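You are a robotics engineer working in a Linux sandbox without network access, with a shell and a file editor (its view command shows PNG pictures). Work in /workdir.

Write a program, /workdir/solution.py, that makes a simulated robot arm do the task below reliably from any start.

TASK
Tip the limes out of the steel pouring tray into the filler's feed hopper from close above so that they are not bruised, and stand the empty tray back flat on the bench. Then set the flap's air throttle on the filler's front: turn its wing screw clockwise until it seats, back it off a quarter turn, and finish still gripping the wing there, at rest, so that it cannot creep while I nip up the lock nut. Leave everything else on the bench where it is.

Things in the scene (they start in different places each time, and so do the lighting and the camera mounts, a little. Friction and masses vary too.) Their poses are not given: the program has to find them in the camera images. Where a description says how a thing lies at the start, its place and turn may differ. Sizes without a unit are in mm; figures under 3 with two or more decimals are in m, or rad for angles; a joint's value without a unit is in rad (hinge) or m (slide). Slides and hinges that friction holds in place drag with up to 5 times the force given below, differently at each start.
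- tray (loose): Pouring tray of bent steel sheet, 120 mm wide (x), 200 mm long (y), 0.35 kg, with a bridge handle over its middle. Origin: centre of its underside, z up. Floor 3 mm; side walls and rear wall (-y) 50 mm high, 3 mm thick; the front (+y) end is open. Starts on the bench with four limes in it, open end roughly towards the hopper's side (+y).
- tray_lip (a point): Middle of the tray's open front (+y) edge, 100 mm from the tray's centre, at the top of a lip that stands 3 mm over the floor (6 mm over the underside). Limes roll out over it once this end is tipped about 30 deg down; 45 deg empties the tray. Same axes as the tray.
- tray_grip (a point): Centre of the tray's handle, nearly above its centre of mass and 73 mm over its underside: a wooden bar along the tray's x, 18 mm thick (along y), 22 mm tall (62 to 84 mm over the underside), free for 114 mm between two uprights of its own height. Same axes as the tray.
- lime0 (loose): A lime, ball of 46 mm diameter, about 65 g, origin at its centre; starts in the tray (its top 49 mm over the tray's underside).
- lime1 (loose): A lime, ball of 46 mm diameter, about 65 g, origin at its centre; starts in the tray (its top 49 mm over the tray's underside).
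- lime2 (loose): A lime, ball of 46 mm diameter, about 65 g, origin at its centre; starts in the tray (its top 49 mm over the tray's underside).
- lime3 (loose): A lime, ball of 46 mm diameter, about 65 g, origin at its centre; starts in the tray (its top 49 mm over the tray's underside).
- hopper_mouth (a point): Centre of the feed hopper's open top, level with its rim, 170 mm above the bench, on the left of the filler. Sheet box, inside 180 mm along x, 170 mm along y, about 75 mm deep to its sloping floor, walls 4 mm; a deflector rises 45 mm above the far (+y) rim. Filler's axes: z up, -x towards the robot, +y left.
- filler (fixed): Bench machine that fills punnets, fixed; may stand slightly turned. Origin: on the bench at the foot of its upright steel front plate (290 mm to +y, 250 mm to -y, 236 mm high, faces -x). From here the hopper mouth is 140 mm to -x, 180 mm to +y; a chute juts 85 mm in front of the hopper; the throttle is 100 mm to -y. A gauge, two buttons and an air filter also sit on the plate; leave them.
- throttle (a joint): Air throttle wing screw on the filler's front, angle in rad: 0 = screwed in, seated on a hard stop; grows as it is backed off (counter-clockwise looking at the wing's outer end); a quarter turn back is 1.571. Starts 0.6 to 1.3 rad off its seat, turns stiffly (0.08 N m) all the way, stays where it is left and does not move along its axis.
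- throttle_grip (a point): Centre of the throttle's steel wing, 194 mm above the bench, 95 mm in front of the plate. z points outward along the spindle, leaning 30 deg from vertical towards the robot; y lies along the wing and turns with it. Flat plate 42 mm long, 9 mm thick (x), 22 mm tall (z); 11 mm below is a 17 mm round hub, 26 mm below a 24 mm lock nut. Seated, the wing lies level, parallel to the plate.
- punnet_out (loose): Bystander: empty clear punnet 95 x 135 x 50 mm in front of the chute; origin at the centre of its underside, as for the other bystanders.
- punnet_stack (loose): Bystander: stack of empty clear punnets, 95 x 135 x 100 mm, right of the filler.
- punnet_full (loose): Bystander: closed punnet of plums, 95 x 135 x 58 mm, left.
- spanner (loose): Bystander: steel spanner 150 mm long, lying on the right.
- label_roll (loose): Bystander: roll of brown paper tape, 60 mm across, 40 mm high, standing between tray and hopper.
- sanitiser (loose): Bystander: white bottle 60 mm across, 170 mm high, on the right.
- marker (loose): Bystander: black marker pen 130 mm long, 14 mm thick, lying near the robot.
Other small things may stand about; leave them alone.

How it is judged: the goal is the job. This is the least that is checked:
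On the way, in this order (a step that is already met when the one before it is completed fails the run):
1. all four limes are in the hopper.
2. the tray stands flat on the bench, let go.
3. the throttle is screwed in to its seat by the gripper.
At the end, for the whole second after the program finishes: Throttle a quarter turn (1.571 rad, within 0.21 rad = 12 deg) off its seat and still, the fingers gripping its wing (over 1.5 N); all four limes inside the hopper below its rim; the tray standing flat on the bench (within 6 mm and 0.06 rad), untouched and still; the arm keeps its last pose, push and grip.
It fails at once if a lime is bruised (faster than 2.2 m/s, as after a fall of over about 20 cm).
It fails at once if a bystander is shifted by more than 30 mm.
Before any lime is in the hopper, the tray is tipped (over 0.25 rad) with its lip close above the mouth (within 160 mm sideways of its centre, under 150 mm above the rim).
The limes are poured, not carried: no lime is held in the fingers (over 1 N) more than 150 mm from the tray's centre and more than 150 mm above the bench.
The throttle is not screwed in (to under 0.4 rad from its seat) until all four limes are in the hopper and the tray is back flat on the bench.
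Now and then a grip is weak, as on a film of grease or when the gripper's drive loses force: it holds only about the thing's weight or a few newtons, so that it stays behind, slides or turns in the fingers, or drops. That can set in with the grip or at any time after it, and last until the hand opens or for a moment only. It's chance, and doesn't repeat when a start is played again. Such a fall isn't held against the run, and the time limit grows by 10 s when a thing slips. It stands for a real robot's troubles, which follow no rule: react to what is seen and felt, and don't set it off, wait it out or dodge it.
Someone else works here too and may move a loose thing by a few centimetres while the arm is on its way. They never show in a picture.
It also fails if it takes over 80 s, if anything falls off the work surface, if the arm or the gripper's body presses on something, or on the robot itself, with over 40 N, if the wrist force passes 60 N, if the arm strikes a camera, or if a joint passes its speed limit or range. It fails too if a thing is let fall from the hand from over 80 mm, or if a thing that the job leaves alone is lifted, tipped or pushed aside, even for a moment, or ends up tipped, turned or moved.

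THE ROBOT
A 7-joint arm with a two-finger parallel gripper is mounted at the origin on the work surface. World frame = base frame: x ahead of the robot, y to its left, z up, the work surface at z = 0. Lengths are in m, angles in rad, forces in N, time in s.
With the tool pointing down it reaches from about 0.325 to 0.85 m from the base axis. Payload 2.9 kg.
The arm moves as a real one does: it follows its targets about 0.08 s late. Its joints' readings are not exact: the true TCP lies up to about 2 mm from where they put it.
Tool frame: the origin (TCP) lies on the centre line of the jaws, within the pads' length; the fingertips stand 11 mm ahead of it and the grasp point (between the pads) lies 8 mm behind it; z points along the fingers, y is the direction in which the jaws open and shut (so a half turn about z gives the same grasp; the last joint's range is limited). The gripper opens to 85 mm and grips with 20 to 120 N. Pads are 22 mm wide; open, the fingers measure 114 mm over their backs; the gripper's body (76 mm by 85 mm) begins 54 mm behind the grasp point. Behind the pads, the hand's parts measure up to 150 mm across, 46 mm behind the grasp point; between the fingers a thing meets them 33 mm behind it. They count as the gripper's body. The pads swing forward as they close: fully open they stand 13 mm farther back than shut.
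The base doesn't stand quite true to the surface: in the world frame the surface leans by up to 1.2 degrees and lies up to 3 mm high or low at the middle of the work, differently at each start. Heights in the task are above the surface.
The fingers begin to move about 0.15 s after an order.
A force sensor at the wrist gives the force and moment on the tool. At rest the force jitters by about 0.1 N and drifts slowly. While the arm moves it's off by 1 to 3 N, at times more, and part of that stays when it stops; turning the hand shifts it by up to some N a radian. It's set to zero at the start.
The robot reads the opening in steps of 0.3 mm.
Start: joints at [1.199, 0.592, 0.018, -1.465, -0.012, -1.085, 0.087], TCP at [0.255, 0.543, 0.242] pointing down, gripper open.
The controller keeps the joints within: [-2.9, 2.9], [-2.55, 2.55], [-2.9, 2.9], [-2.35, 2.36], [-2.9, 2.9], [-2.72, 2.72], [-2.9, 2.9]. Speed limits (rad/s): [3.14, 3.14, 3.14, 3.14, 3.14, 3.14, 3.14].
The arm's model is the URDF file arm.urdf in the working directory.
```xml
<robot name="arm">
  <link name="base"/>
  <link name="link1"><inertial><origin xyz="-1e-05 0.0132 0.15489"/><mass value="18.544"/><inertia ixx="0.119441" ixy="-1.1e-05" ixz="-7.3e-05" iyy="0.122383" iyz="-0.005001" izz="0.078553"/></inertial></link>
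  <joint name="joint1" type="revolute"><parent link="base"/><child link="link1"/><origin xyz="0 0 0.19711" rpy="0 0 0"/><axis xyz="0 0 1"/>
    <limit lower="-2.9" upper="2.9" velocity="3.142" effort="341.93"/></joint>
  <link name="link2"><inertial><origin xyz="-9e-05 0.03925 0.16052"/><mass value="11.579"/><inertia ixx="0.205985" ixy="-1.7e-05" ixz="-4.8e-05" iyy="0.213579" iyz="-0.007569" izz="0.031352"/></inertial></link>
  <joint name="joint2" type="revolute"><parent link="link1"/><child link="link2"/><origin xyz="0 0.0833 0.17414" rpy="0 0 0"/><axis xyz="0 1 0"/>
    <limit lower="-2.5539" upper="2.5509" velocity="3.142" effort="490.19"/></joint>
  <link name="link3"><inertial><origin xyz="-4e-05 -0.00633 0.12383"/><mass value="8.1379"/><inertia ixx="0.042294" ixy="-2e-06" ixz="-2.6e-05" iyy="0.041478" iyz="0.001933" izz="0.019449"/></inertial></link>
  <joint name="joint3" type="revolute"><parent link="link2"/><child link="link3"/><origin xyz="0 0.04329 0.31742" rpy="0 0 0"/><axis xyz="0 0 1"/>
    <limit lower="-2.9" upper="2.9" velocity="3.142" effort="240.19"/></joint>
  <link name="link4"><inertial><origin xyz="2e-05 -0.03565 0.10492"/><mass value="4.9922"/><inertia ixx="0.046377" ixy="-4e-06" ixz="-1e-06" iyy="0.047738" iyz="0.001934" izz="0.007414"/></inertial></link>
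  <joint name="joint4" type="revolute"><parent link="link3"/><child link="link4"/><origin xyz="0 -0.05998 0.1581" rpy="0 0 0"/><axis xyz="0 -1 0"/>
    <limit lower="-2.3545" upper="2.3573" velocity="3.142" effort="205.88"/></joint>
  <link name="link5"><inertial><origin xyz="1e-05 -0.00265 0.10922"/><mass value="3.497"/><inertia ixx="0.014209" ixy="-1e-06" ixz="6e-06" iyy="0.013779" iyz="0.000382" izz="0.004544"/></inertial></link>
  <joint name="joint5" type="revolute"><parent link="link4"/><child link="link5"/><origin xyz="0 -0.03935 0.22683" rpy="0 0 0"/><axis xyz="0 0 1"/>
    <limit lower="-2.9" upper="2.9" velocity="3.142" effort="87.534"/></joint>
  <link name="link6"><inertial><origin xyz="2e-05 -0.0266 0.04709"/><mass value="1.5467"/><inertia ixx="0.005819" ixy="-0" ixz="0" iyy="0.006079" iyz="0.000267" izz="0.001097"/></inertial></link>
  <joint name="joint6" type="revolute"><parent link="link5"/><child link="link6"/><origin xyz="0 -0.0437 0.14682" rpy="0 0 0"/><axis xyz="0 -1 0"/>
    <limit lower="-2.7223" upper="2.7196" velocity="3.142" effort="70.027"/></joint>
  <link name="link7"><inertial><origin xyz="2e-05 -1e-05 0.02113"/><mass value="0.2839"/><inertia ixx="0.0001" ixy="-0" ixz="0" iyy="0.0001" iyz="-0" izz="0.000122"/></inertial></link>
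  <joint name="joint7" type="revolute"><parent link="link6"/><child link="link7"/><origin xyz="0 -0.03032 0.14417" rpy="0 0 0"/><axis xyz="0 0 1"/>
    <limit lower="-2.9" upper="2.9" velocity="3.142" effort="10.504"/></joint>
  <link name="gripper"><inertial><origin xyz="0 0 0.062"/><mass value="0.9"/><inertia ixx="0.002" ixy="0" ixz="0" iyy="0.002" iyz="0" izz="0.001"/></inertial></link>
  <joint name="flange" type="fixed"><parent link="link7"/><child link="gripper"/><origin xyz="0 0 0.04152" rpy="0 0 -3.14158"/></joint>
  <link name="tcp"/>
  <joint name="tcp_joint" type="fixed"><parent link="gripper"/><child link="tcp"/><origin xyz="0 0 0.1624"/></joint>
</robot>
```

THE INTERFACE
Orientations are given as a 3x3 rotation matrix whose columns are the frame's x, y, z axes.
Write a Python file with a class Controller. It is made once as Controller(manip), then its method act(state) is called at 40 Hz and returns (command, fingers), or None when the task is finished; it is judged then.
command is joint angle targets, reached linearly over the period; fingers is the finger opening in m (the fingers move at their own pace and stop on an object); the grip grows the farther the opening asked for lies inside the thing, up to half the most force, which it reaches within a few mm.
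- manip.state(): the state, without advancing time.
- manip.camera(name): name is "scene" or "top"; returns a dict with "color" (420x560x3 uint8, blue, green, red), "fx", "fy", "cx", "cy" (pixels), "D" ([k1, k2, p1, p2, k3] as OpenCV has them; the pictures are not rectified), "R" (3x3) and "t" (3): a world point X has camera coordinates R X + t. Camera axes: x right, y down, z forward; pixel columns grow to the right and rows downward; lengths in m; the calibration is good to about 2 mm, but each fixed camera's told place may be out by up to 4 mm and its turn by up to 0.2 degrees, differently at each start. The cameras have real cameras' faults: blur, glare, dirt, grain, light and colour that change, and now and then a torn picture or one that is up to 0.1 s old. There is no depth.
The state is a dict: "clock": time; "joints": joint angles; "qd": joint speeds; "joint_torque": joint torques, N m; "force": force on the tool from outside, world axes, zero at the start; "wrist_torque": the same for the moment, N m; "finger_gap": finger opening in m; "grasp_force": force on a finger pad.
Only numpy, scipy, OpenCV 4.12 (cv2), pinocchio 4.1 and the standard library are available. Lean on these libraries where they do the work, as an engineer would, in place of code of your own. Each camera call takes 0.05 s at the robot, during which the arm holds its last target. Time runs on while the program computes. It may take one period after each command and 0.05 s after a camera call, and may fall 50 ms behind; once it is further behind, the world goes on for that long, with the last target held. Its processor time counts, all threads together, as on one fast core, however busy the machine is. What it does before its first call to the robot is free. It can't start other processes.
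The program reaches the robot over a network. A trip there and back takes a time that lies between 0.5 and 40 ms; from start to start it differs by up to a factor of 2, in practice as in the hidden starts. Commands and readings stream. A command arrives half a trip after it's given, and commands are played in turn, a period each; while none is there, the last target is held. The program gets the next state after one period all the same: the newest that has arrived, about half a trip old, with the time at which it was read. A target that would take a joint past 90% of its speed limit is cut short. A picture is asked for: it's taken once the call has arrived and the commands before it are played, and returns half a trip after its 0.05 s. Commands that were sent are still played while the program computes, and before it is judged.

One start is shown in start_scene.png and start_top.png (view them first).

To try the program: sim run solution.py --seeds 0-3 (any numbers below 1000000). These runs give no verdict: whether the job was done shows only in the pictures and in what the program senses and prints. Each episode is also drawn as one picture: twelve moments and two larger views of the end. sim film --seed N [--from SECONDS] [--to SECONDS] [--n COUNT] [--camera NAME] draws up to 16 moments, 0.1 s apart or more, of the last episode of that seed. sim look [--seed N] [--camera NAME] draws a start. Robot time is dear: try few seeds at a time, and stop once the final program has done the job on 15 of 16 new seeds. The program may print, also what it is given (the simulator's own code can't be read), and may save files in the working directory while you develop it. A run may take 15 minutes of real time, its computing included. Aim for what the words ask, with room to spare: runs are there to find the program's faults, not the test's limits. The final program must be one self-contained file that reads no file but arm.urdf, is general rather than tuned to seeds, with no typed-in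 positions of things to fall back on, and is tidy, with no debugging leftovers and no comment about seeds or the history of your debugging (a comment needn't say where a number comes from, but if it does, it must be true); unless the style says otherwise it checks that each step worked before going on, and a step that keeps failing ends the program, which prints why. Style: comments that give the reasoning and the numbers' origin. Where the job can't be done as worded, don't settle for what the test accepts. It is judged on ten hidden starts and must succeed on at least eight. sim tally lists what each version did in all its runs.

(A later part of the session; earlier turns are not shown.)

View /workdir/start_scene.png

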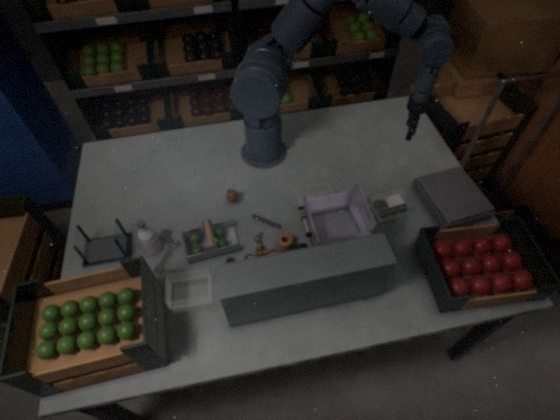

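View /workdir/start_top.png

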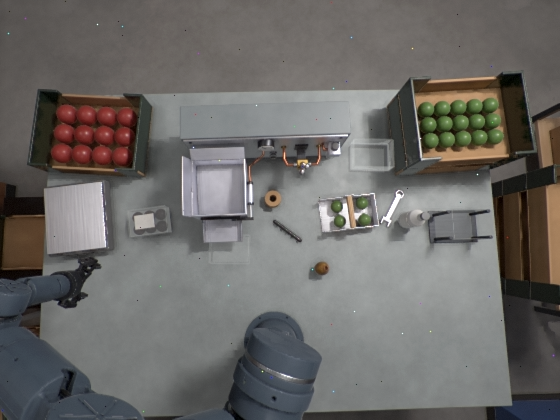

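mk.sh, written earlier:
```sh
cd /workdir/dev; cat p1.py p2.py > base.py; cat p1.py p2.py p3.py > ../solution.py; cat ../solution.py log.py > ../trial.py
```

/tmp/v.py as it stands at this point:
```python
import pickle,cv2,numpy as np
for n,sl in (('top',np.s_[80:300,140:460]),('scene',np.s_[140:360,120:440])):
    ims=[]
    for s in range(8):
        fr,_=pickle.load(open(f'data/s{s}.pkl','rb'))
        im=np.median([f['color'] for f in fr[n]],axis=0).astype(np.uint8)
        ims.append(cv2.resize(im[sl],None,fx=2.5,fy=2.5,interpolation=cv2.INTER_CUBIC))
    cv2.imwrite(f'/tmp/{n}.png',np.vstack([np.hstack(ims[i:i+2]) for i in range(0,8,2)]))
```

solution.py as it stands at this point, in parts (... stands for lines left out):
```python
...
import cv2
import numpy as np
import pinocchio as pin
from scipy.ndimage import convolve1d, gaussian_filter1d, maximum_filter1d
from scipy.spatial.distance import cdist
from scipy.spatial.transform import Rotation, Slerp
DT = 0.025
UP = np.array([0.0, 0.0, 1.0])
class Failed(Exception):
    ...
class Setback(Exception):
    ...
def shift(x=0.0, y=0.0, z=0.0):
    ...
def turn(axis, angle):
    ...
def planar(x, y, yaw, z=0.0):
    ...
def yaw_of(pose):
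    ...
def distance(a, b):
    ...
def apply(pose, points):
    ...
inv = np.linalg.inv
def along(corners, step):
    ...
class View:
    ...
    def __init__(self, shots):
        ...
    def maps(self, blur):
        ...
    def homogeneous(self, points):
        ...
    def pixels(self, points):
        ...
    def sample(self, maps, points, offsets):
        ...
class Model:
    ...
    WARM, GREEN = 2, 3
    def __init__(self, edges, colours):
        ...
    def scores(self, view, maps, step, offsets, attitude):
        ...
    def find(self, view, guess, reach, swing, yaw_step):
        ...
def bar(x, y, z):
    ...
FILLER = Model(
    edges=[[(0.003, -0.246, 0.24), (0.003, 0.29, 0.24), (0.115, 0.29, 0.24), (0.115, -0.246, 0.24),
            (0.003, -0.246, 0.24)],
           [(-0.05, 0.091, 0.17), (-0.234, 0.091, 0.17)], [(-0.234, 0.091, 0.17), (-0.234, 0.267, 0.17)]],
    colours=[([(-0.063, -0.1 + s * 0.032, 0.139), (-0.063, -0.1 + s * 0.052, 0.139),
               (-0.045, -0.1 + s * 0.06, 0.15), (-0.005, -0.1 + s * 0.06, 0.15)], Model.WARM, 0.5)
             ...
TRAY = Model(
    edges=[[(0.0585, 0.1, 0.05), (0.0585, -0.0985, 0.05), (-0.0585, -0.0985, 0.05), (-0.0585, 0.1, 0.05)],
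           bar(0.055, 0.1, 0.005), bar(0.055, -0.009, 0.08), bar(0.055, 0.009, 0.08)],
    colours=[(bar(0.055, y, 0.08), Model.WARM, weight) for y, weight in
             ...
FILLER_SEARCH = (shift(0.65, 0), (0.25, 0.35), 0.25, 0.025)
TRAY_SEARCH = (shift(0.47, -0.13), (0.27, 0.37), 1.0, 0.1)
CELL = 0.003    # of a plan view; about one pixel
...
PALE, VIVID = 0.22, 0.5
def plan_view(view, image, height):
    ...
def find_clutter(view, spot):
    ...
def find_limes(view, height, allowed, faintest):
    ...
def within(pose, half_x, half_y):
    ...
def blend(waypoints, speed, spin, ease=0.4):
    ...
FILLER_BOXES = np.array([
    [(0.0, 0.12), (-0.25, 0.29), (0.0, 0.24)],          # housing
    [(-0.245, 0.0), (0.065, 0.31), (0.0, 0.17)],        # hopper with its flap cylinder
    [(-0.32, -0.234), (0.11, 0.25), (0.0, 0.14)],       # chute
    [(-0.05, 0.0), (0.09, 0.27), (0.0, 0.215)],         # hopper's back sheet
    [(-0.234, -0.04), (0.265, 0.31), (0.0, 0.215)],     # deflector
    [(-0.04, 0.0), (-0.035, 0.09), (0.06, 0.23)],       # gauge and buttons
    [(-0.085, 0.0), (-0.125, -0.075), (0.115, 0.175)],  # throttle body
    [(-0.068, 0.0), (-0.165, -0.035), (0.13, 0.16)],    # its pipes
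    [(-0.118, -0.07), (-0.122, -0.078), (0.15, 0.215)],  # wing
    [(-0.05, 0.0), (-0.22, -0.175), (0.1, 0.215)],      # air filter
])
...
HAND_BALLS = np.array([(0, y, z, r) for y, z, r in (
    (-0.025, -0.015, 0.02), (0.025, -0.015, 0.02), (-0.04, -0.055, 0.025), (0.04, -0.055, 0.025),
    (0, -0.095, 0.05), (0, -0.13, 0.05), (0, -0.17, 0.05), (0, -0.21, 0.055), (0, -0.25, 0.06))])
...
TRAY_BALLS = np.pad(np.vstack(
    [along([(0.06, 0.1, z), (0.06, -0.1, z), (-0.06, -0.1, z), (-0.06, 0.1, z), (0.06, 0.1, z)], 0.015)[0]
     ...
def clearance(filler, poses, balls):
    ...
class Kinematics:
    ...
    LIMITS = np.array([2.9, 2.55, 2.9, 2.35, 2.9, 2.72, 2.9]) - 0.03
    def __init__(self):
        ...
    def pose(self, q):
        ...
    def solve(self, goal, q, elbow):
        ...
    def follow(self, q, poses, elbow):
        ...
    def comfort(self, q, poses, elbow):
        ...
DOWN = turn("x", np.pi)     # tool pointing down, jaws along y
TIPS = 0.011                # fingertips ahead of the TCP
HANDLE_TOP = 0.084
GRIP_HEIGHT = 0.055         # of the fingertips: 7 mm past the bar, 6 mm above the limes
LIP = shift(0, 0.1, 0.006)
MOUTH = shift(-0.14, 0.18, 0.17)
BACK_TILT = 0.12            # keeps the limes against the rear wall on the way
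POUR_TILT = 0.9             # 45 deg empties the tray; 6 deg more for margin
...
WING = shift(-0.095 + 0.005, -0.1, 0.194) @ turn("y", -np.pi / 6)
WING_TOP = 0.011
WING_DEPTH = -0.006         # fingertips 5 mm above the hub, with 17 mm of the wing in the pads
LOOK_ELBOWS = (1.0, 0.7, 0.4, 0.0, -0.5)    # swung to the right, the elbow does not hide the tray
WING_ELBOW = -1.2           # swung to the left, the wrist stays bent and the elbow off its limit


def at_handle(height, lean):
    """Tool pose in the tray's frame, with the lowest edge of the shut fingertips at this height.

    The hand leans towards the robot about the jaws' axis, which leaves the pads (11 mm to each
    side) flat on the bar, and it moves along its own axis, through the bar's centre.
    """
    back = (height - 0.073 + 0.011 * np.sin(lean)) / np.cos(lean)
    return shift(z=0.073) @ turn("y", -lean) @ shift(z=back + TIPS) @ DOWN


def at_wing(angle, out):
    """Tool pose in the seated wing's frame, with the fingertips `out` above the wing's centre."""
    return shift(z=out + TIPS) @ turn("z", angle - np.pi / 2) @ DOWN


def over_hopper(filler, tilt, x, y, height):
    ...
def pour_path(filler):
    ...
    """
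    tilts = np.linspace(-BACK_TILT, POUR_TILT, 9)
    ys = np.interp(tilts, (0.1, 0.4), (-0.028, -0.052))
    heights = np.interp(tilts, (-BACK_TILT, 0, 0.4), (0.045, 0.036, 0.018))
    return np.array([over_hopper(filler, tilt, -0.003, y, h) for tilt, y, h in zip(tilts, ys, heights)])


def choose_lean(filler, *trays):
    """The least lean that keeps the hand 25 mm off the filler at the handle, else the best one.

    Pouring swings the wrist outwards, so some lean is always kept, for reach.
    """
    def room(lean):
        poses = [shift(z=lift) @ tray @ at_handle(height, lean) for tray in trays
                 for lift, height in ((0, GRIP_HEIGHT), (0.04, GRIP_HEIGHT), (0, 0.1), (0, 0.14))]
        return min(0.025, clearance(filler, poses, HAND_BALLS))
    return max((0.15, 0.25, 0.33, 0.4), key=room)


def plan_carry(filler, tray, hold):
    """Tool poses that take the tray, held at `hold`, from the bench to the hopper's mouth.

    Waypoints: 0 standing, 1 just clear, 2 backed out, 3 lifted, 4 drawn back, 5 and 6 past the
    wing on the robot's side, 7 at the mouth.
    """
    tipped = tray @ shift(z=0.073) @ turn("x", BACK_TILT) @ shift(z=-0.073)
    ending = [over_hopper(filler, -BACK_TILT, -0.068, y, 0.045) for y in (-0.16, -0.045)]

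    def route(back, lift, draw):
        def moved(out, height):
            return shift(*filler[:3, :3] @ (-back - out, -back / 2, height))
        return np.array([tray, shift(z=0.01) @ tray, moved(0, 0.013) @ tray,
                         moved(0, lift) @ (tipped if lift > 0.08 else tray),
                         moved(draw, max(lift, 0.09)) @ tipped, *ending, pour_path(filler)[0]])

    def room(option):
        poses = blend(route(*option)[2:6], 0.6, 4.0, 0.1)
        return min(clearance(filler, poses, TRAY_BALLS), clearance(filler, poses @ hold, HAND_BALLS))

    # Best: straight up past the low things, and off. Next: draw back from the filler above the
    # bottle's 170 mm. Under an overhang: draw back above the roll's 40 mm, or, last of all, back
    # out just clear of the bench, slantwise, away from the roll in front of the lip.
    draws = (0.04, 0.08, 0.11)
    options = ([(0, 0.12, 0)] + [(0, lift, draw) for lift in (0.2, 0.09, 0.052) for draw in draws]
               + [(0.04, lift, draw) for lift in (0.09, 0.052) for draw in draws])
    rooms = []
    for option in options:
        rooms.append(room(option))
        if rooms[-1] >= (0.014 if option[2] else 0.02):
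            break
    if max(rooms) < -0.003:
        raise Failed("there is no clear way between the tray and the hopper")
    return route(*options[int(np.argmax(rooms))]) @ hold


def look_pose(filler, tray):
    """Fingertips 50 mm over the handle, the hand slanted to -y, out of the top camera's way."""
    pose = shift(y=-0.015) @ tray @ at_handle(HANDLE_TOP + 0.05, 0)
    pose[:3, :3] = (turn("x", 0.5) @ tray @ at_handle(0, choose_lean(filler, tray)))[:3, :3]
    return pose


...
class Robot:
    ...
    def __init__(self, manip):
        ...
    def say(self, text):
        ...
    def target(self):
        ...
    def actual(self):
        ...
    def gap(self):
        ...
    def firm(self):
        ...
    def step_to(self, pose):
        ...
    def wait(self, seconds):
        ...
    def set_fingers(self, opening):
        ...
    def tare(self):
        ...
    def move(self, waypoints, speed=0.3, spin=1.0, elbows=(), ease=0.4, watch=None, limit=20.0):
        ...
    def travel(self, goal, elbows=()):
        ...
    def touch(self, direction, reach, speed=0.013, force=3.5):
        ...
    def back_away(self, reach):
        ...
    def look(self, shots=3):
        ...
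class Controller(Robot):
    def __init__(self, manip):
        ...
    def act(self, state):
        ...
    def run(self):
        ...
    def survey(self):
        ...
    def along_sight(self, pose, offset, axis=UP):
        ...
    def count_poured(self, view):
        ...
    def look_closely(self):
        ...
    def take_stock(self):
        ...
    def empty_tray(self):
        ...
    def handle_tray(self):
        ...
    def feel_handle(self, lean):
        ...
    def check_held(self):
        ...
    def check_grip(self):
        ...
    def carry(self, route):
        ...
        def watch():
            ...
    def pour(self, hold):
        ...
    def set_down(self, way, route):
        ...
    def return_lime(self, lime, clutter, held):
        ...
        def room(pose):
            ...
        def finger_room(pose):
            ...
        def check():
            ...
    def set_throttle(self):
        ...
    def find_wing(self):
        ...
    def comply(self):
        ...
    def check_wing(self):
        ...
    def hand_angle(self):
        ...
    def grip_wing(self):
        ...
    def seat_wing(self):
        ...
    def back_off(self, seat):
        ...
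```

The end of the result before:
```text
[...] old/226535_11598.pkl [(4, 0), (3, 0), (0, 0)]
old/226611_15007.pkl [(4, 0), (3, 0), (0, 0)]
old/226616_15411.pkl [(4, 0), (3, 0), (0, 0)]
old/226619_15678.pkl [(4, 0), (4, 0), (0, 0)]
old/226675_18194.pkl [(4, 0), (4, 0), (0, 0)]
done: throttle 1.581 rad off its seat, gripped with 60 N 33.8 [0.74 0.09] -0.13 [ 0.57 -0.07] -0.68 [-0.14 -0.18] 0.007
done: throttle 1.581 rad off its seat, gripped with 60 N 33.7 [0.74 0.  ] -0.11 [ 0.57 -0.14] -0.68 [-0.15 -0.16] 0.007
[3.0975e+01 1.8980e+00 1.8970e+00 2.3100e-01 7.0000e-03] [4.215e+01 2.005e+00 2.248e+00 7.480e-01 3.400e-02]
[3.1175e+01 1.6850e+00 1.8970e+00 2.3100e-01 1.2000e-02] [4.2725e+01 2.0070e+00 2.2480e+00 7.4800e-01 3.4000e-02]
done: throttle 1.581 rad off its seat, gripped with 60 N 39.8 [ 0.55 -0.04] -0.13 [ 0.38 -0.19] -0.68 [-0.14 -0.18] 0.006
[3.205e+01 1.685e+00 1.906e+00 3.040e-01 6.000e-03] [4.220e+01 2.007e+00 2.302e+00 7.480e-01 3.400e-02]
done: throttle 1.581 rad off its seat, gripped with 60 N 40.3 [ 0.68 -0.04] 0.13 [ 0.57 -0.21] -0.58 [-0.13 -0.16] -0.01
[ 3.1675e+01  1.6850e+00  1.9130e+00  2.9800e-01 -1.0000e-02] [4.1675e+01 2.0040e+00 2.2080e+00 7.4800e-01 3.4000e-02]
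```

```bash
cd /workdir; cat > dev/a13.py <<'E'
import sys;sys.path.insert(0,'/workdir')
from solution import *
np.set_printoptions(precision=0,suppress=True,linewidth=200)
f=np.eye(4)
for x,y,a in((-.13,-.16,-.71),(-.14,-.18,-.55),(-.15,-.16,-.57),(-.146,-.13,0),(-.15,-.13,-.3),(-.12,-.17,-.2),(-.09,-.21,.03)):
    t=planar(x,y,a);l=choose_lean(f,t);h=at_handle(GRIP_HEIGHT,l);c=lambda P:clearance(f,P,HAND_BALLS)*1e3
    lp=look_pose(f,t)
    try: P=blend(plan_carry(f,t,h),.25,.9);cc=[c(P),clearance(f,P@inv(h),TRAY_BALLS)*1e3]
    except Failed: cc=None
    print(x,y,a,l,'grasp',np.array([c([t@at_handle(z,b) for z in(.055,.1,.12)]) for b in(0,.15,.25,.33,.4)]),'look',np.array([c([shift(z=z)@lp]) for z in(0,.04,.08)]),'carry',cc and np.array(cc))
E
python3 dev/a13.py
```

```text
-0.13 -0.16 -0.71 0.4 grasp [-17. -27. -21. -15. -10.] look [13. 20. 32.] carry [-8. 11.]
-0.14 -0.18 -0.55 0.4 grasp [-1. -4. -1.  4.  9.] look [36. 40. 49.] carry [11. 22.]
-0.15 -0.16 -0.57 0.4 grasp [-14.  -3.   6.  11.  15.] look [22. 25. 36.] carry [15. 20.]
-0.146 -0.13 0 0.4 grasp [-21.  -8.   1.   8.  14.] look [15. 15. 29.] carry [14. 19.]
-0.15 -0.13 -0.3 0.4 grasp [-17.  -5.   3.  10.  16.] look [11. 11. 26.] carry [16. 19.]
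-0.12 -0.17 -0.2 0.4 grasp [-16. -15.  -7.   0.   5.] look [26. 27. 38.] carry [ 5. 15.]
-0.09 -0.21 0.03 0.4 grasp [-10.   3.  12.  16.  20.] look [27. 27. 37.] carry [20.  5.]
```

```bash
cd /workdir; python3 - <<'E'
import re
s=open('dev/p2.py').read()
a=s.index("def at_handle");b=s.index("def at_wing")
s=s[:a]+'''def at_handle(height, stance):
    """Tool pose in the tray's frame, with the lowest edge of the shut fingertips at this height.

    The stance is a lean and a slide along the bar, both towards the robot. The lean is about the
    jaws' axis, which leaves the pads (11 mm to each side) flat on the bar. The hand moves along
    its own axis, through the bar's middle height.
    """
    lean, slide = stance
    back = (height - 0.073 + 0.011 * np.sin(lean)) / np.cos(lean)
    return shift(-slide, 0, 0.073) @ turn("y", -lean) @ shift(z=back + TIPS) @ DOWN


'''+s[b:]
a=s.index("def choose_lean");b=s.index("def plan_carry")
s=s[:a]+'''def choose_stance(filler, *trays):
    """The mildest stance that keeps the hand 20 mm off the filler at the handle, else the best.

    Pouring swings the wrist outwards, so some lean is always kept, for reach. Sliding comes
    last, as the tray then hangs off centre.
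    """
    def room(stance):
        poses = [shift(z=lift) @ tray @ at_handle(height, stance) for tray in trays
                 for lift, height in ((0, GRIP_HEIGHT), (0.04, GRIP_HEIGHT), (0, 0.1), (0, 0.14))]
        return min(0.02, clearance(filler, poses, HAND_BALLS))
    return max([(0.15, 0), (0.25, 0), (0.33, 0), (0.4, 0), (0.4, 0.013), (0.4, 0.025)], key=room)


'''+s[b:]
s=s.replace("at_handle(HANDLE_TOP + 0.05, 0)","at_handle(HANDLE_TOP + 0.05, (0, 0))").replace("choose_lean","choose_stance")
open('dev/p2.py','w').write(s)
s=open('dev/p3.py').read()
s=s.replace("choose_lean","choose_stance");s=re.sub(r"\blean\b","stance",s)
open('dev/p3.py','w').write(s)
E
sh dev/mk.sh; grep -n stance solution.py | grep -v distance; sed -i 's/choose_lean/choose_stance/; s/for b in(0,.15,.25,.33,.4)/for b in[l]/' dev/a13.py; python3 dev/a13.py; for i in 4 5 6 7; do OMP_NUM_THREADS=1 python3 dev/mock.py $i > /tmp/m$i 2>&1 & done; wait; cat /tmp/m[4567]; md5sum solution.py; sim run solution.py --seeds 103,104
```

```text
354:def at_handle(height, stance):
357:    The stance is a lean and a slide along the bar, both towards the robot. The lean is about the
361:    lean, slide = stance
388:def choose_stance(filler, *trays):
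389:    """The mildest stance that keeps the hand 20 mm off the filler at the handle, else the best.
394:    def room(stance):
395:        poses = [shift(z=lift) @ tray @ at_handle(height, stance) for tray in trays
440:    pose[:3, :3] = (turn("x", 0.5) @ tray @ at_handle(0, choose_stance(filler, tray)))[:3, :3]
684:        stance = choose_stance(self.filler, self.tray, self.home)
685:        hold = at_handle(GRIP_HEIGHT, stance)
686:        yield from self.feel_handle(stance)
705:            yield from self.move([self.tray @ at_handle(0.12, stance)], 0.15, ease=0.25)
709:    def feel_handle(self, stance):
711:        hold = at_handle(GRIP_HEIGHT, stance)
715:        yield from self.move([self.tray @ at_handle(HANDLE_TOP + above, stance)], 0.15, 0.8, (elbow,))
719:        self.tray = self.along_sight(self.tray, (met - self.tray @ at_handle(HANDLE_TOP, stance))[2, 3])
720:        yield from self.move([self.tray @ at_handle(HANDLE_TOP + 0.008, stance)], 0.1, ease=0.15)
-0.13 -0.16 -0.71 (0.4, 0.025) grasp [8.] look [13. 20. 32.] carry [ 8. 11.]
-0.14 -0.18 -0.55 (0.4, 0.025) grasp [24.] look [36. 40. 49.] carry [24. 22.]
-0.15 -0.16 -0.57 (0.4, 0.025) grasp [32.] look [22. 25. 36.] carry [31. 20.]
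-0.146 -0.13 0 (0.4, 0.013) grasp [27.] look [15. 15. 29.] carry [27. 19.]
-0.15 -0.13 -0.3 (0.4, 0.013) grasp [28.] look [11. 11. 26.] carry [28. 19.]
-0.12 -0.17 -0.2 (0.4, 0.025) grasp [21.] look [26. 27. 38.] carry [21. 15.]
-0.09 -0.21 0.03 (0.4, 0.013) grasp [31.] look [27. 27. 37.] carry [32.  5.]
[3.0975e+01 1.8980e+00 1.8970e+00 2.5100e-01 1.0000e-02] [4.215e+01 2.005e+00 2.248e+00 7.480e-01 3.400e-02]
[3.1175e+01 1.6850e+00 1.8970e+00 2.9500e-01 1.8000e-02] [4.2725e+01 2.0070e+00 2.2380e+00 7.4800e-01 3.4000e-02]
[3.205e+01 1.685e+00 1.906e+00 3.040e-01 1.900e-02] [4.220e+01 2.007e+00 2.315e+00 7.480e-01 3.400e-02]
done: throttle 1.581 rad off its seat, gripped with 60 N 40.5 [ 0.68 -0.04] 0.13 [ 0.57 -0.21] -0.58 [-0.13 -0.16] -0.001
[ 3.1675e+01  1.6850e+00  1.9130e+00  2.8300e-01 -1.0000e-03] [4.1675e+01 2.0040e+00 2.2080e+00 7.4800e-01 3.4000e-02]
3d1b5480530fb6da6e40f091e1de63ed  solution.py
seed 103: ran (45.12 s, 2.33 s of it while the program computed)
  peaks (forces smoothed over 0.04 s; joint_speed as a share of its limit): {'wrist_N': 16.94, 'joint_speed': 0.64}
  printed:
      0.1 s  filler at [ 0.638 -0.012], tray at [ 0.45  -0.198]
     25.2 s  limes seen: 3 in the hopper, 0 in the tray, 0 astray
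     25.2 s  the limes are poured and the tray is back on the bench
     38.4 s  seated at 0.019 rad with 0.63 N m, after a drag of 0.26 N m
     43.8 s  done: throttle 1.578 rad off its seat, gripped with 58 N
seed 104: ran (60.08 s, 1.93 s of it while the program computed)
  peaks (forces smoothed over 0.04 s; joint_speed as a share of its limit): {'wrist_N': 20.31, 'joint_speed': 0.64}
  printed:
      0.1 s  filler at [0.634 0.043], tray at [ 0.488 -0.089]
     14.0 s  the grip on the tray is weak or askew
     18.2 s  limes seen: 0 in the hopper, 5 in the tray, 0 astray
     40.9 s  the limes are poured and the tray is back on the bench
     53.3 s  seated at 0.024 rad with 0.83 N m, after a drag of 0.40 N m
     58.8 s  done: throttle 1.569 rad off its seat, gripped with 60 N
seed 103 drawn, picture: /workdir/pics/film_46_103.png
seed 104 drawn, picture: /workdir/pics/film_46_104.png
2 run
```

```bash
cd /workdir; sim run solution.py --seeds 200-207
```

```text
seed 200: ran (40.58 s, 1.02 s of it while the program computed)
  peaks (forces smoothed over 0.04 s; joint_speed as a share of its limit): {'wrist_N': 24.12, 'joint_speed': 0.64}
  printed:
      0.1 s  filler at [ 0.699 -0.023], tray at [ 0.457 -0.073]
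     21.9 s  the limes are poured and the tray is back on the bench
     33.9 s  seated at 0.008 rad with 0.52 N m, after a drag of 0.10 N m
     39.3 s  done: throttle 1.583 rad off its seat, gripped with 59 N
seed 201: ran (41.82 s, 0.92 s of it while the program computed)
  peaks (forces smoothed over 0.04 s; joint_speed as a share of its limit): {'wrist_N': 15.74, 'joint_speed': 0.64}
  printed:
      0.1 s  filler at [0.638 0.052], tray at [ 0.424 -0.322]
     22.7 s  the limes are poured and the tray is back on the bench
     35.1 s  seated at 0.020 rad with 0.48 N m, after a drag of 0.12 N m
     40.5 s  done: throttle 1.586 rad off its seat, gripped with 58 N
seed 202: ran (40.76 s, 0.85 s of it while the program computed)
  peaks (forces smoothed over 0.04 s; joint_speed as a share of its limit): {'wrist_N': 14.14, 'joint_speed': 0.63}
  printed:
      0.1 s  filler at [0.705 0.09 ], tray at [ 0.503 -0.244]
     21.9 s  the limes are poured and the tray is back on the bench
     34.1 s  seated at 0.020 rad with 0.62 N m, after a drag of 0.26 N m
     39.5 s  done: throttle 1.572 rad off its seat, gripped with 59 N
seed 203: ran (42.66 s, 2.1 s of it while the program computed)
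  peaks (forces smoothed over 0.04 s; joint_speed as a share of its limit): {'wrist_N': 15.69, 'joint_speed': 0.64}
  printed:
      0.1 s  filler at [0.654 0.064], tray at [ 0.533 -0.289]
     23.8 s  the limes are poured and the tray is back on the bench
     36.0 s  seated at 0.004 rad with 0.55 N m, after a drag of 0.16 N m
     41.4 s  done: throttle 1.583 rad off its seat, gripped with 59 N
seed 204: ran (46.98 s, 2.18 s of it while the program computed)
  peaks (forces smoothed over 0.04 s; joint_speed as a share of its limit): {'wrist_N': 18.81, 'joint_speed': 0.53}
  printed:
      0.1 s  filler at [0.68  0.053], tray at [ 0.56  -0.221]
     26.8 s  limes seen: 2 in the hopper, 0 in the tray, 0 astray
     26.8 s  the limes are poured and the tray is back on the bench
     40.2 s  seated at -0.028 rad with 0.81 N m, after a drag of 0.42 N m
     45.7 s  done: throttle 1.552 rad off its seat, gripped with 59 N
seed 205: ran (40.53 s, 1.25 s of it while the program computed)
  peaks (forces smoothed over 0.04 s; joint_speed as a share of its limit): {'wrist_N': 17.99, 'joint_speed': 0.64}
  printed:
      0.1 s  filler at [ 0.713 -0.006], tray at [ 0.453 -0.074]
     21.7 s  the limes are poured and the tray is back on the bench
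     33.8 s  seated at -0.021 rad with 0.75 N m, after a drag of 0.38 N m
     39.2 s  done: throttle 1.573 rad off its seat, gripped with 58 N
seed 206: ran (42.23 s, 1.38 s of it while the program computed)
  peaks (forces smoothed over 0.04 s; joint_speed as a share of its limit): {'wrist_N': 11.79, 'joint_speed': 0.64}
  printed:
      0.1 s  filler at [0.638 0.016], tray at [ 0.492 -0.146]
     23.1 s  the limes are poured and the tray is back on the bench
     35.5 s  seated at -0.021 rad with 0.70 N m, after a drag of 0.30 N m
     40.9 s  done: throttle 1.574 rad off its seat, gripped with 59 N
seed 207: ran (41.63 s, 1.27 s of it while the program computed)
  peaks (forces smoothed over 0.04 s; joint_speed as a share of its limit): {'wrist_N': 18.26, 'joint_speed': 0.64}
  printed:
      0.1 s  filler at [0.629 0.017], tray at [ 0.507 -0.102]
     22.9 s  the limes are poured and the tray is back on the bench
     34.9 s  seated at 0.004 rad with 0.55 N m, after a drag of 0.13 N m
     40.3 s  done: throttle 1.583 rad off its seat, gripped with 59 N
seed 200 drawn, picture: /workdir/pics/film_54_200.png
seed 201 drawn, picture: /workdir/pics/film_54_201.png
seed 202 drawn, picture: /workdir/pics/film_54_202.png
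seed 203 drawn, picture: /workdir/pics/film_54_203.png
seed 204 drawn, picture: /workdir/pics/film_54_204.png
seed 205 drawn, picture: /workdir/pics/film_54_205.png
seed 206 drawn, picture: /workdir/pics/film_54_206.png
seed 207 drawn, picture: /workdir/pics/film_54_207.png
8 run
```

```bash
cd /workdir; sim run solution.py --seeds 208-215
```

```text
seed 208: ran (39.98 s, 1.42 s of it while the program computed)
  peaks (forces smoothed over 0.04 s; joint_speed as a share of its limit): {'wrist_N': 19.46, 'joint_speed': 0.64}
  printed:
      0.1 s  filler at [0.687 0.063], tray at [ 0.444 -0.139]
     21.2 s  the limes are poured and the tray is back on the bench
     33.3 s  seated at 0.010 rad with 0.52 N m, after a drag of 0.16 N m
     38.7 s  done: throttle 1.577 rad off its seat, gripped with 59 N
seed 209: ran (42.01 s, 1.82 s of it while the program computed)
  peaks (forces smoothed over 0.04 s; joint_speed as a share of its limit): {'wrist_N': 20.55, 'joint_speed': 0.63}
  printed:
      0.1 s  filler at [0.711 0.048], tray at [ 0.501 -0.214]
     22.8 s  the limes are poured and the tray is back on the bench
     35.3 s  seated at -0.018 rad with 0.81 N m, after a drag of 0.42 N m
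     40.7 s  done: throttle 1.551 rad off its seat, gripped with 59 N
seed 210: ran (42.38 s, 1.5 s of it while the program computed)
  peaks (forces smoothed over 0.04 s; joint_speed as a share of its limit): {'wrist_N': 21.69, 'joint_speed': 0.64}
  printed:
      0.1 s  filler at [0.681 0.078], tray at [ 0.531 -0.304]
     23.4 s  the limes are poured and the tray is back on the bench
     35.7 s  seated at 0.021 rad with 0.59 N m, after a drag of 0.17 N m
     41.1 s  done: throttle 1.561 rad off its seat, gripped with 59 N
seed 211: ran (42.43 s, 1.56 s of it while the program computed)
  peaks (forces smoothed over 0.04 s; joint_speed as a share of its limit): {'wrist_N': 18.61, 'joint_speed': 0.64}
  printed:
      0.1 s  filler at [0.663 0.129], tray at [ 0.399 -0.263]
     23.1 s  the limes are poured and the tray is back on the bench
     35.7 s  seated at 0.026 rad with 0.65 N m, after a drag of 0.25 N m
     41.1 s  done: throttle 1.581 rad off its seat, gripped with 61 N
seed 212: ran (41.82 s, 1.29 s of it while the program computed)
  peaks (forces smoothed over 0.04 s; joint_speed as a share of its limit): {'wrist_N': 24.1, 'joint_speed': 0.64}
  printed:
      0.1 s  filler at [0.625 0.098], tray at [ 0.453 -0.255]
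     22.8 s  the limes are poured and the tray is back on the bench
     35.1 s  seated at -0.032 rad with 0.74 N m, after a drag of 0.36 N m
     40.5 s  done: throttle 1.552 rad off its seat, gripped with 59 N
seed 213: ran (40.39 s, 1.18 s of it while the program computed)
  peaks (forces smoothed over 0.04 s; joint_speed as a share of its limit): {'wrist_N': 17.05, 'joint_speed': 0.64}
  printed:
      0.1 s  filler at [0.638 0.131], tray at [ 0.498 -0.096]
     21.1 s  the limes are poured and the tray is back on the bench
     33.7 s  seated at -0.023 rad with 0.76 N m, after a drag of 0.38 N m
     39.1 s  done: throttle 1.571 rad off its seat, gripped with 59 N
seed 214: ran (42.12 s, 0.93 s of it while the program computed)
  peaks (forces smoothed over 0.04 s; joint_speed as a share of its limit): {'wrist_N': 10.56, 'joint_speed': 0.64}
  printed:
      0.1 s  filler at [0.624 0.085], tray at [ 0.525 -0.275]
     23.4 s  the limes are poured and the tray is back on the bench
     35.4 s  seated at 0.012 rad with 0.67 N m, after a drag of 0.25 N m
     40.8 s  done: throttle 1.573 rad off its seat, gripped with 59 N
seed 215: ran (39.93 s, 1.12 s of it while the program computed)
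  peaks (forces smoothed over 0.04 s; joint_speed as a share of its limit): {'wrist_N': 16.16, 'joint_speed': 0.64}
  printed:
      0.1 s  filler at [0.636 0.023], tray at [ 0.469 -0.166]
     20.9 s  the limes are poured and the tray is back on the bench
     33.2 s  seated at -0.024 rad with 0.73 N m, after a drag of 0.32 N m
     38.6 s  done: throttle 1.571 rad off its seat, gripped with 58 N
seed 208 drawn, picture: /workdir/pics/film_62_208.png
seed 209 drawn, picture: /workdir/pics/film_62_209.png
seed 210 drawn, picture: /workdir/pics/film_62_210.png
seed 211 drawn, picture: /workdir/pics/film_62_211.png
seed 212 drawn, picture: /workdir/pics/film_62_212.png
seed 213 drawn, picture: /workdir/pics/film_62_213.png
seed 214 drawn, picture: /workdir/pics/film_62_214.png
seed 215 drawn, picture: /workdir/pics/film_62_215.png
8 run
```

```bash
cd /workdir; python3 - <<'E'
import cv2,glob,numpy as np
A=[];B=[]
for s in range(200,216):
    im=cv2.imread(glob.glob(f'pics/film_*_{s}.png')[0]);c=cv2.resize(im[850:1000,730:1040],None,fx=1.55,fy=1.55,interpolation=cv2.INTER_CUBIC);cv2.putText(c,str(s),(4,18),0,.6,(0,255,255),2);A.append(c)
    a=im[0:225,0:300].astype(int);b=im[450:675,900:1200].astype(int);d=np.clip(abs(a-b).max(2)*4,0,255)
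    o=(a*.55).astype(np.uint8);o[...,2]=np.maximum(o[...,2],d);o=cv2.resize(o[75:175,55:235],None,fx=2.67,fy=2.67,interpolation=cv2.INTER_CUBIC);cv2.putText(o,str(s),(4,18),0,.6,(0,255,255),2);B.append(o)
for n,I in(('a',A),('b',B)): cv2.imwrite(f'/tmp/{n}.png',np.vstack([np.hstack(I[i:i+4]) for i in range(0,16,4)]))
E
sim tally; md5sum solution.py
```

View /tmp/a.png

View /tmp/b.png

```text
versions 1-3: 18 runs
version 4, trial.py: 6 runs, on seeds 0-1,4,7-8,18; peak wrist force 19 N, highest fall 80 mm, largest shift of a thing to be left alone 0 mm
version 5, fa.py: 1 runs, on seeds 9; peak wrist force 23 N, highest fall 77 mm, largest shift of a thing to be left alone 0 mm
version 6, fb.py: 1 runs, on seeds 10; peak wrist force 22 N, highest fall 78 mm, largest shift of a thing to be left alone 0 mm
version 7, fc.py: 2 runs, on seeds 3,19; peak wrist force 15 N, highest fall 0 mm, largest shift of a thing to be left alone 0 mm
version 8, fd.py: 1 runs, on seeds 12; peak wrist force 16 N, highest fall 80 mm, largest shift of a thing to be left alone 0 mm
version 9, fc.py: 1 runs, on seeds 27; peak wrist force 13 N, highest fall 8 mm, largest shift of a thing to be left alone 0 mm
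version 10, fc.py: 1 runs, on seeds 19; peak wrist force 45 N, highest fall 8 mm, largest shift of a thing to be left alone 22 mm
version 11, fc.py: 1 runs, on seeds 19; peak wrist force 38 N, highest fall 23 mm, largest shift of a thing to be left alone 6 mm
version 12, fc.py: 1 runs, on seeds 19; peak wrist force 16 N, highest fall 64 mm, largest shift of a thing to be left alone 11 mm
version 13, solution.py: 8 runs, on seeds 100-107; peak wrist force 24 N, highest fall 86 mm, largest shift of a thing to be left alone 0 mm
version 14, trial.py: 3 runs, on seeds 102-103,107; peak wrist force 24 N, highest fall 86 mm, largest shift of a thing to be left alone 0 mm
version 15, solution.py as it stands: 18 runs, on seeds 103-104,200-215; peak wrist force 24 N, highest fall 85 mm, largest shift of a thing to be left alone 4 mm
3d1b5480530fb6da6e40f091e1de63ed  solution.py
```

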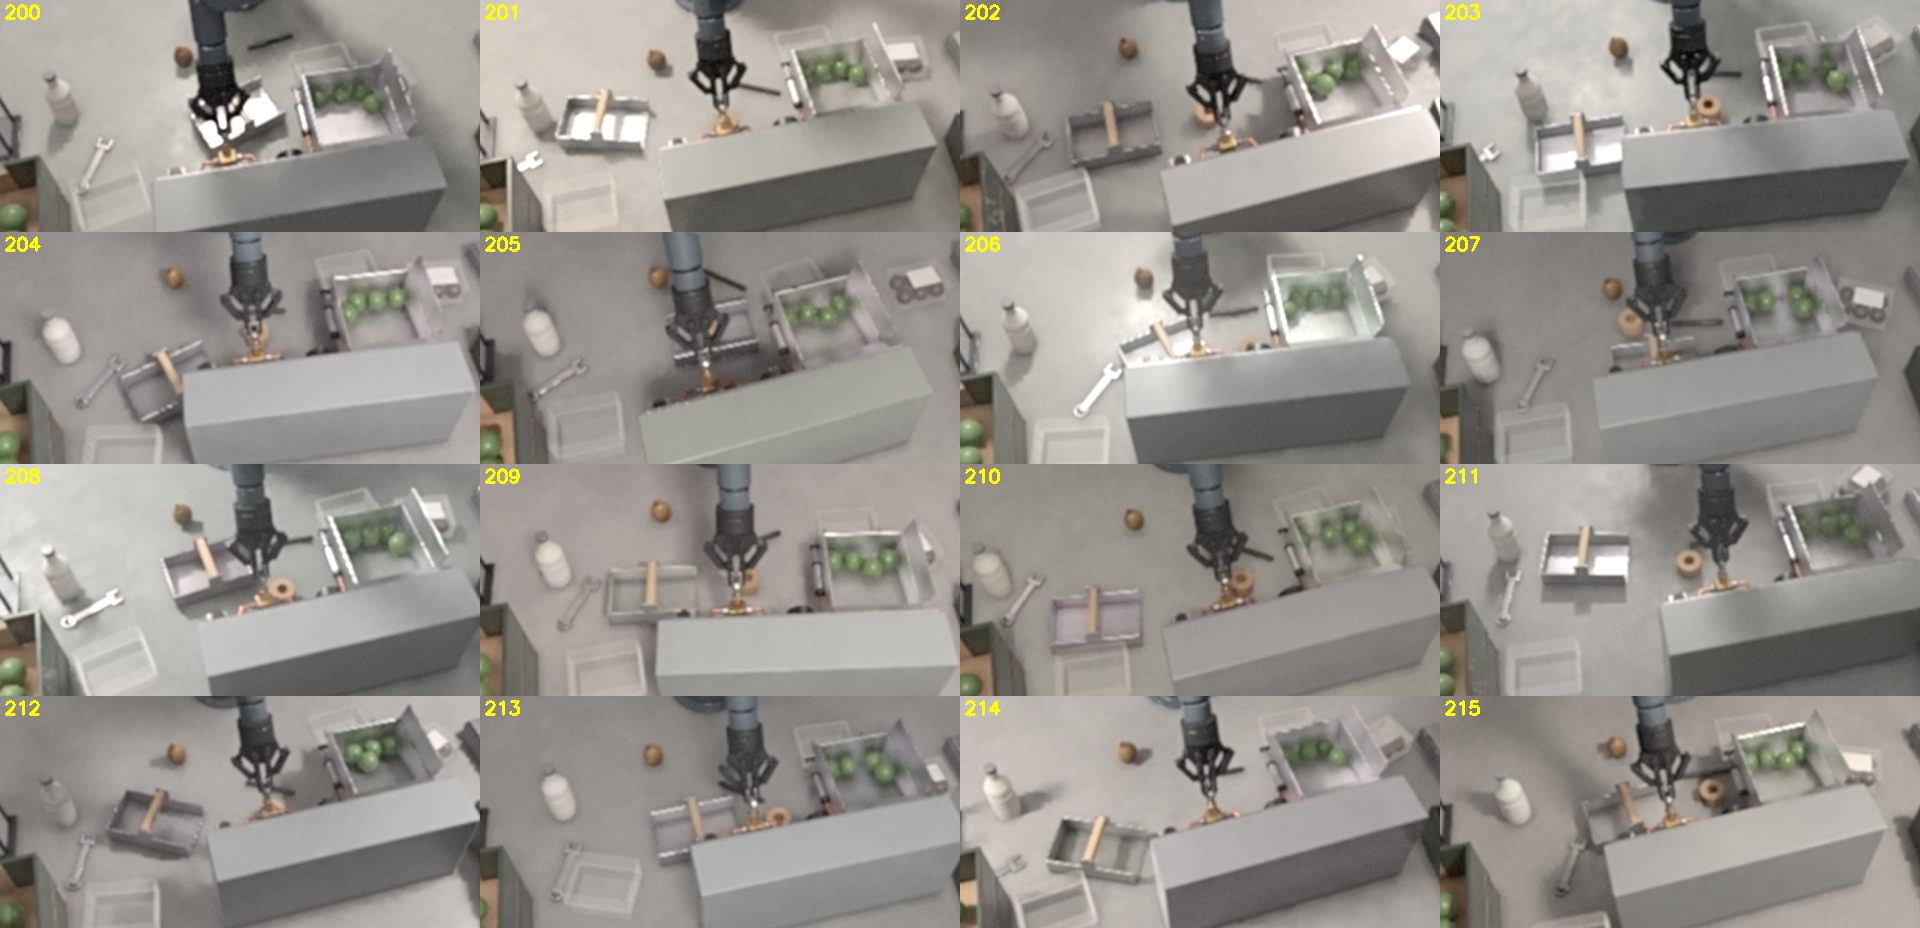

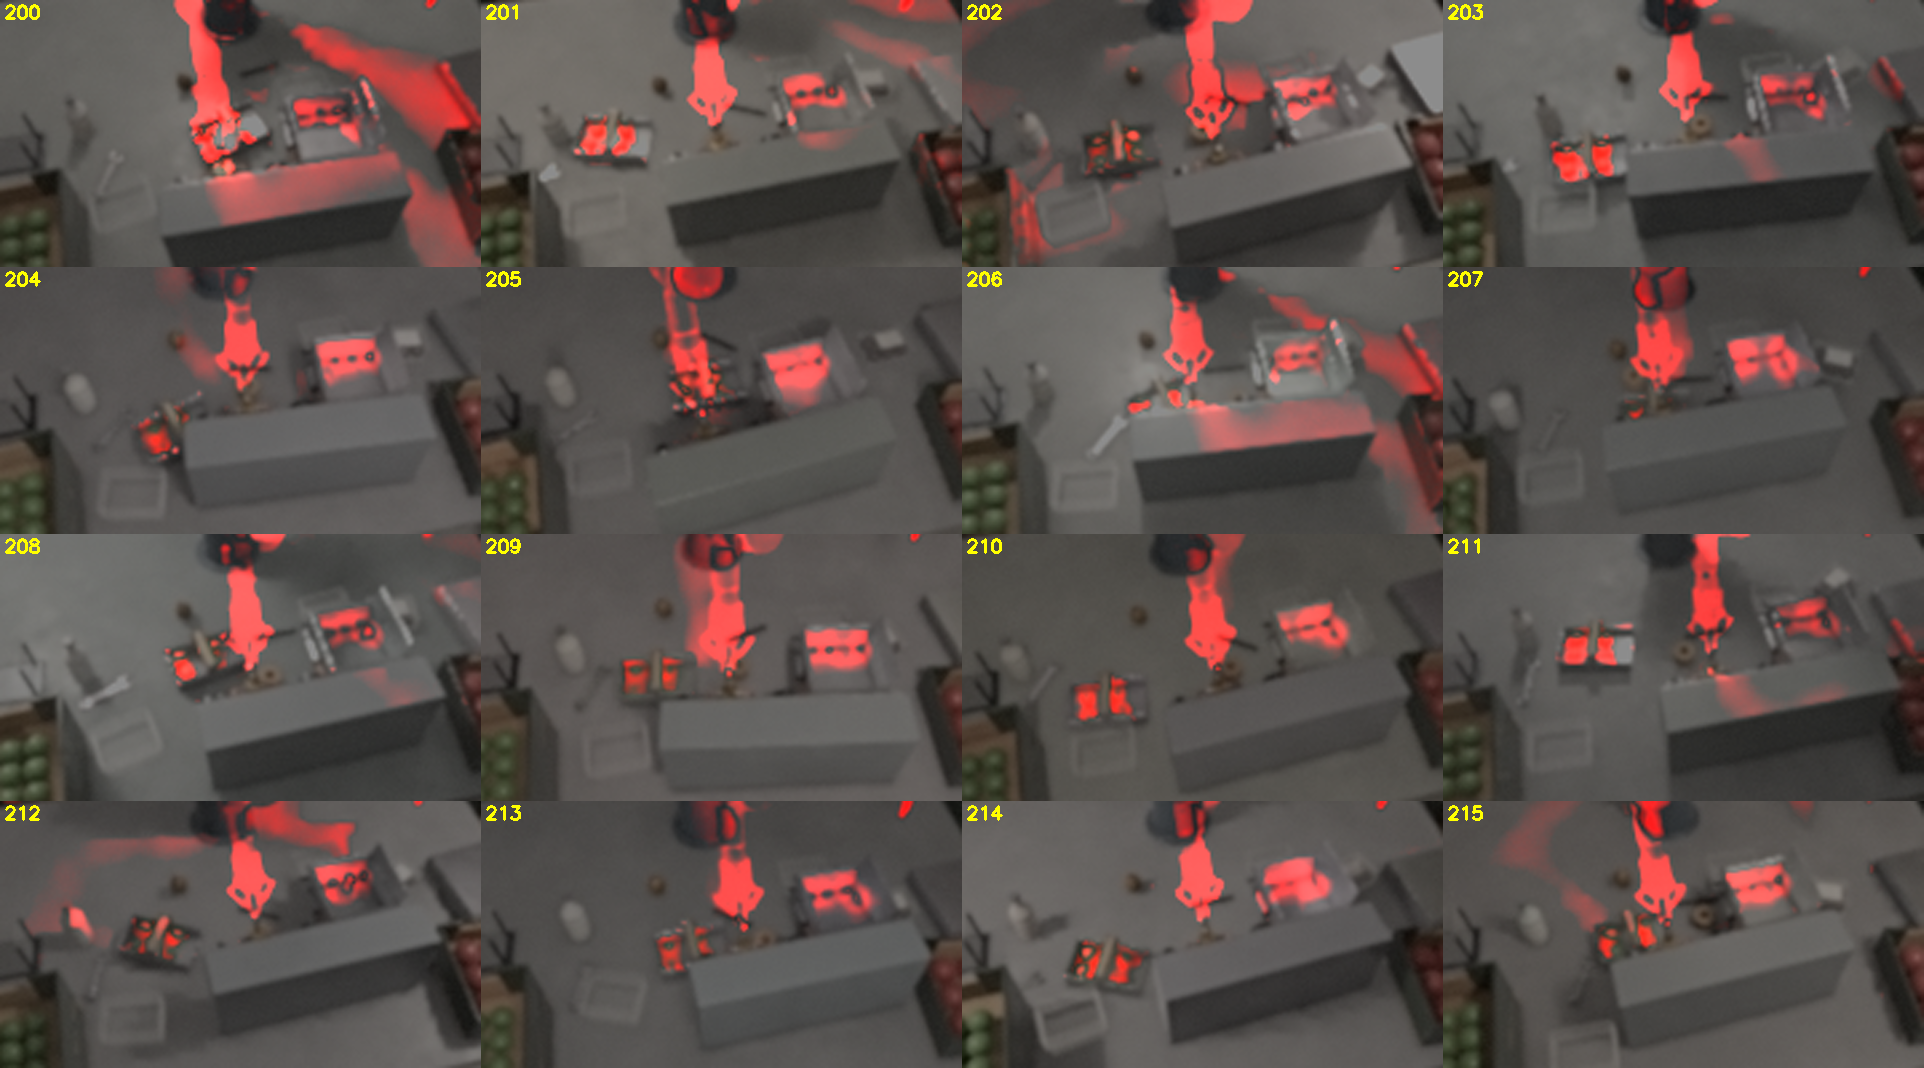

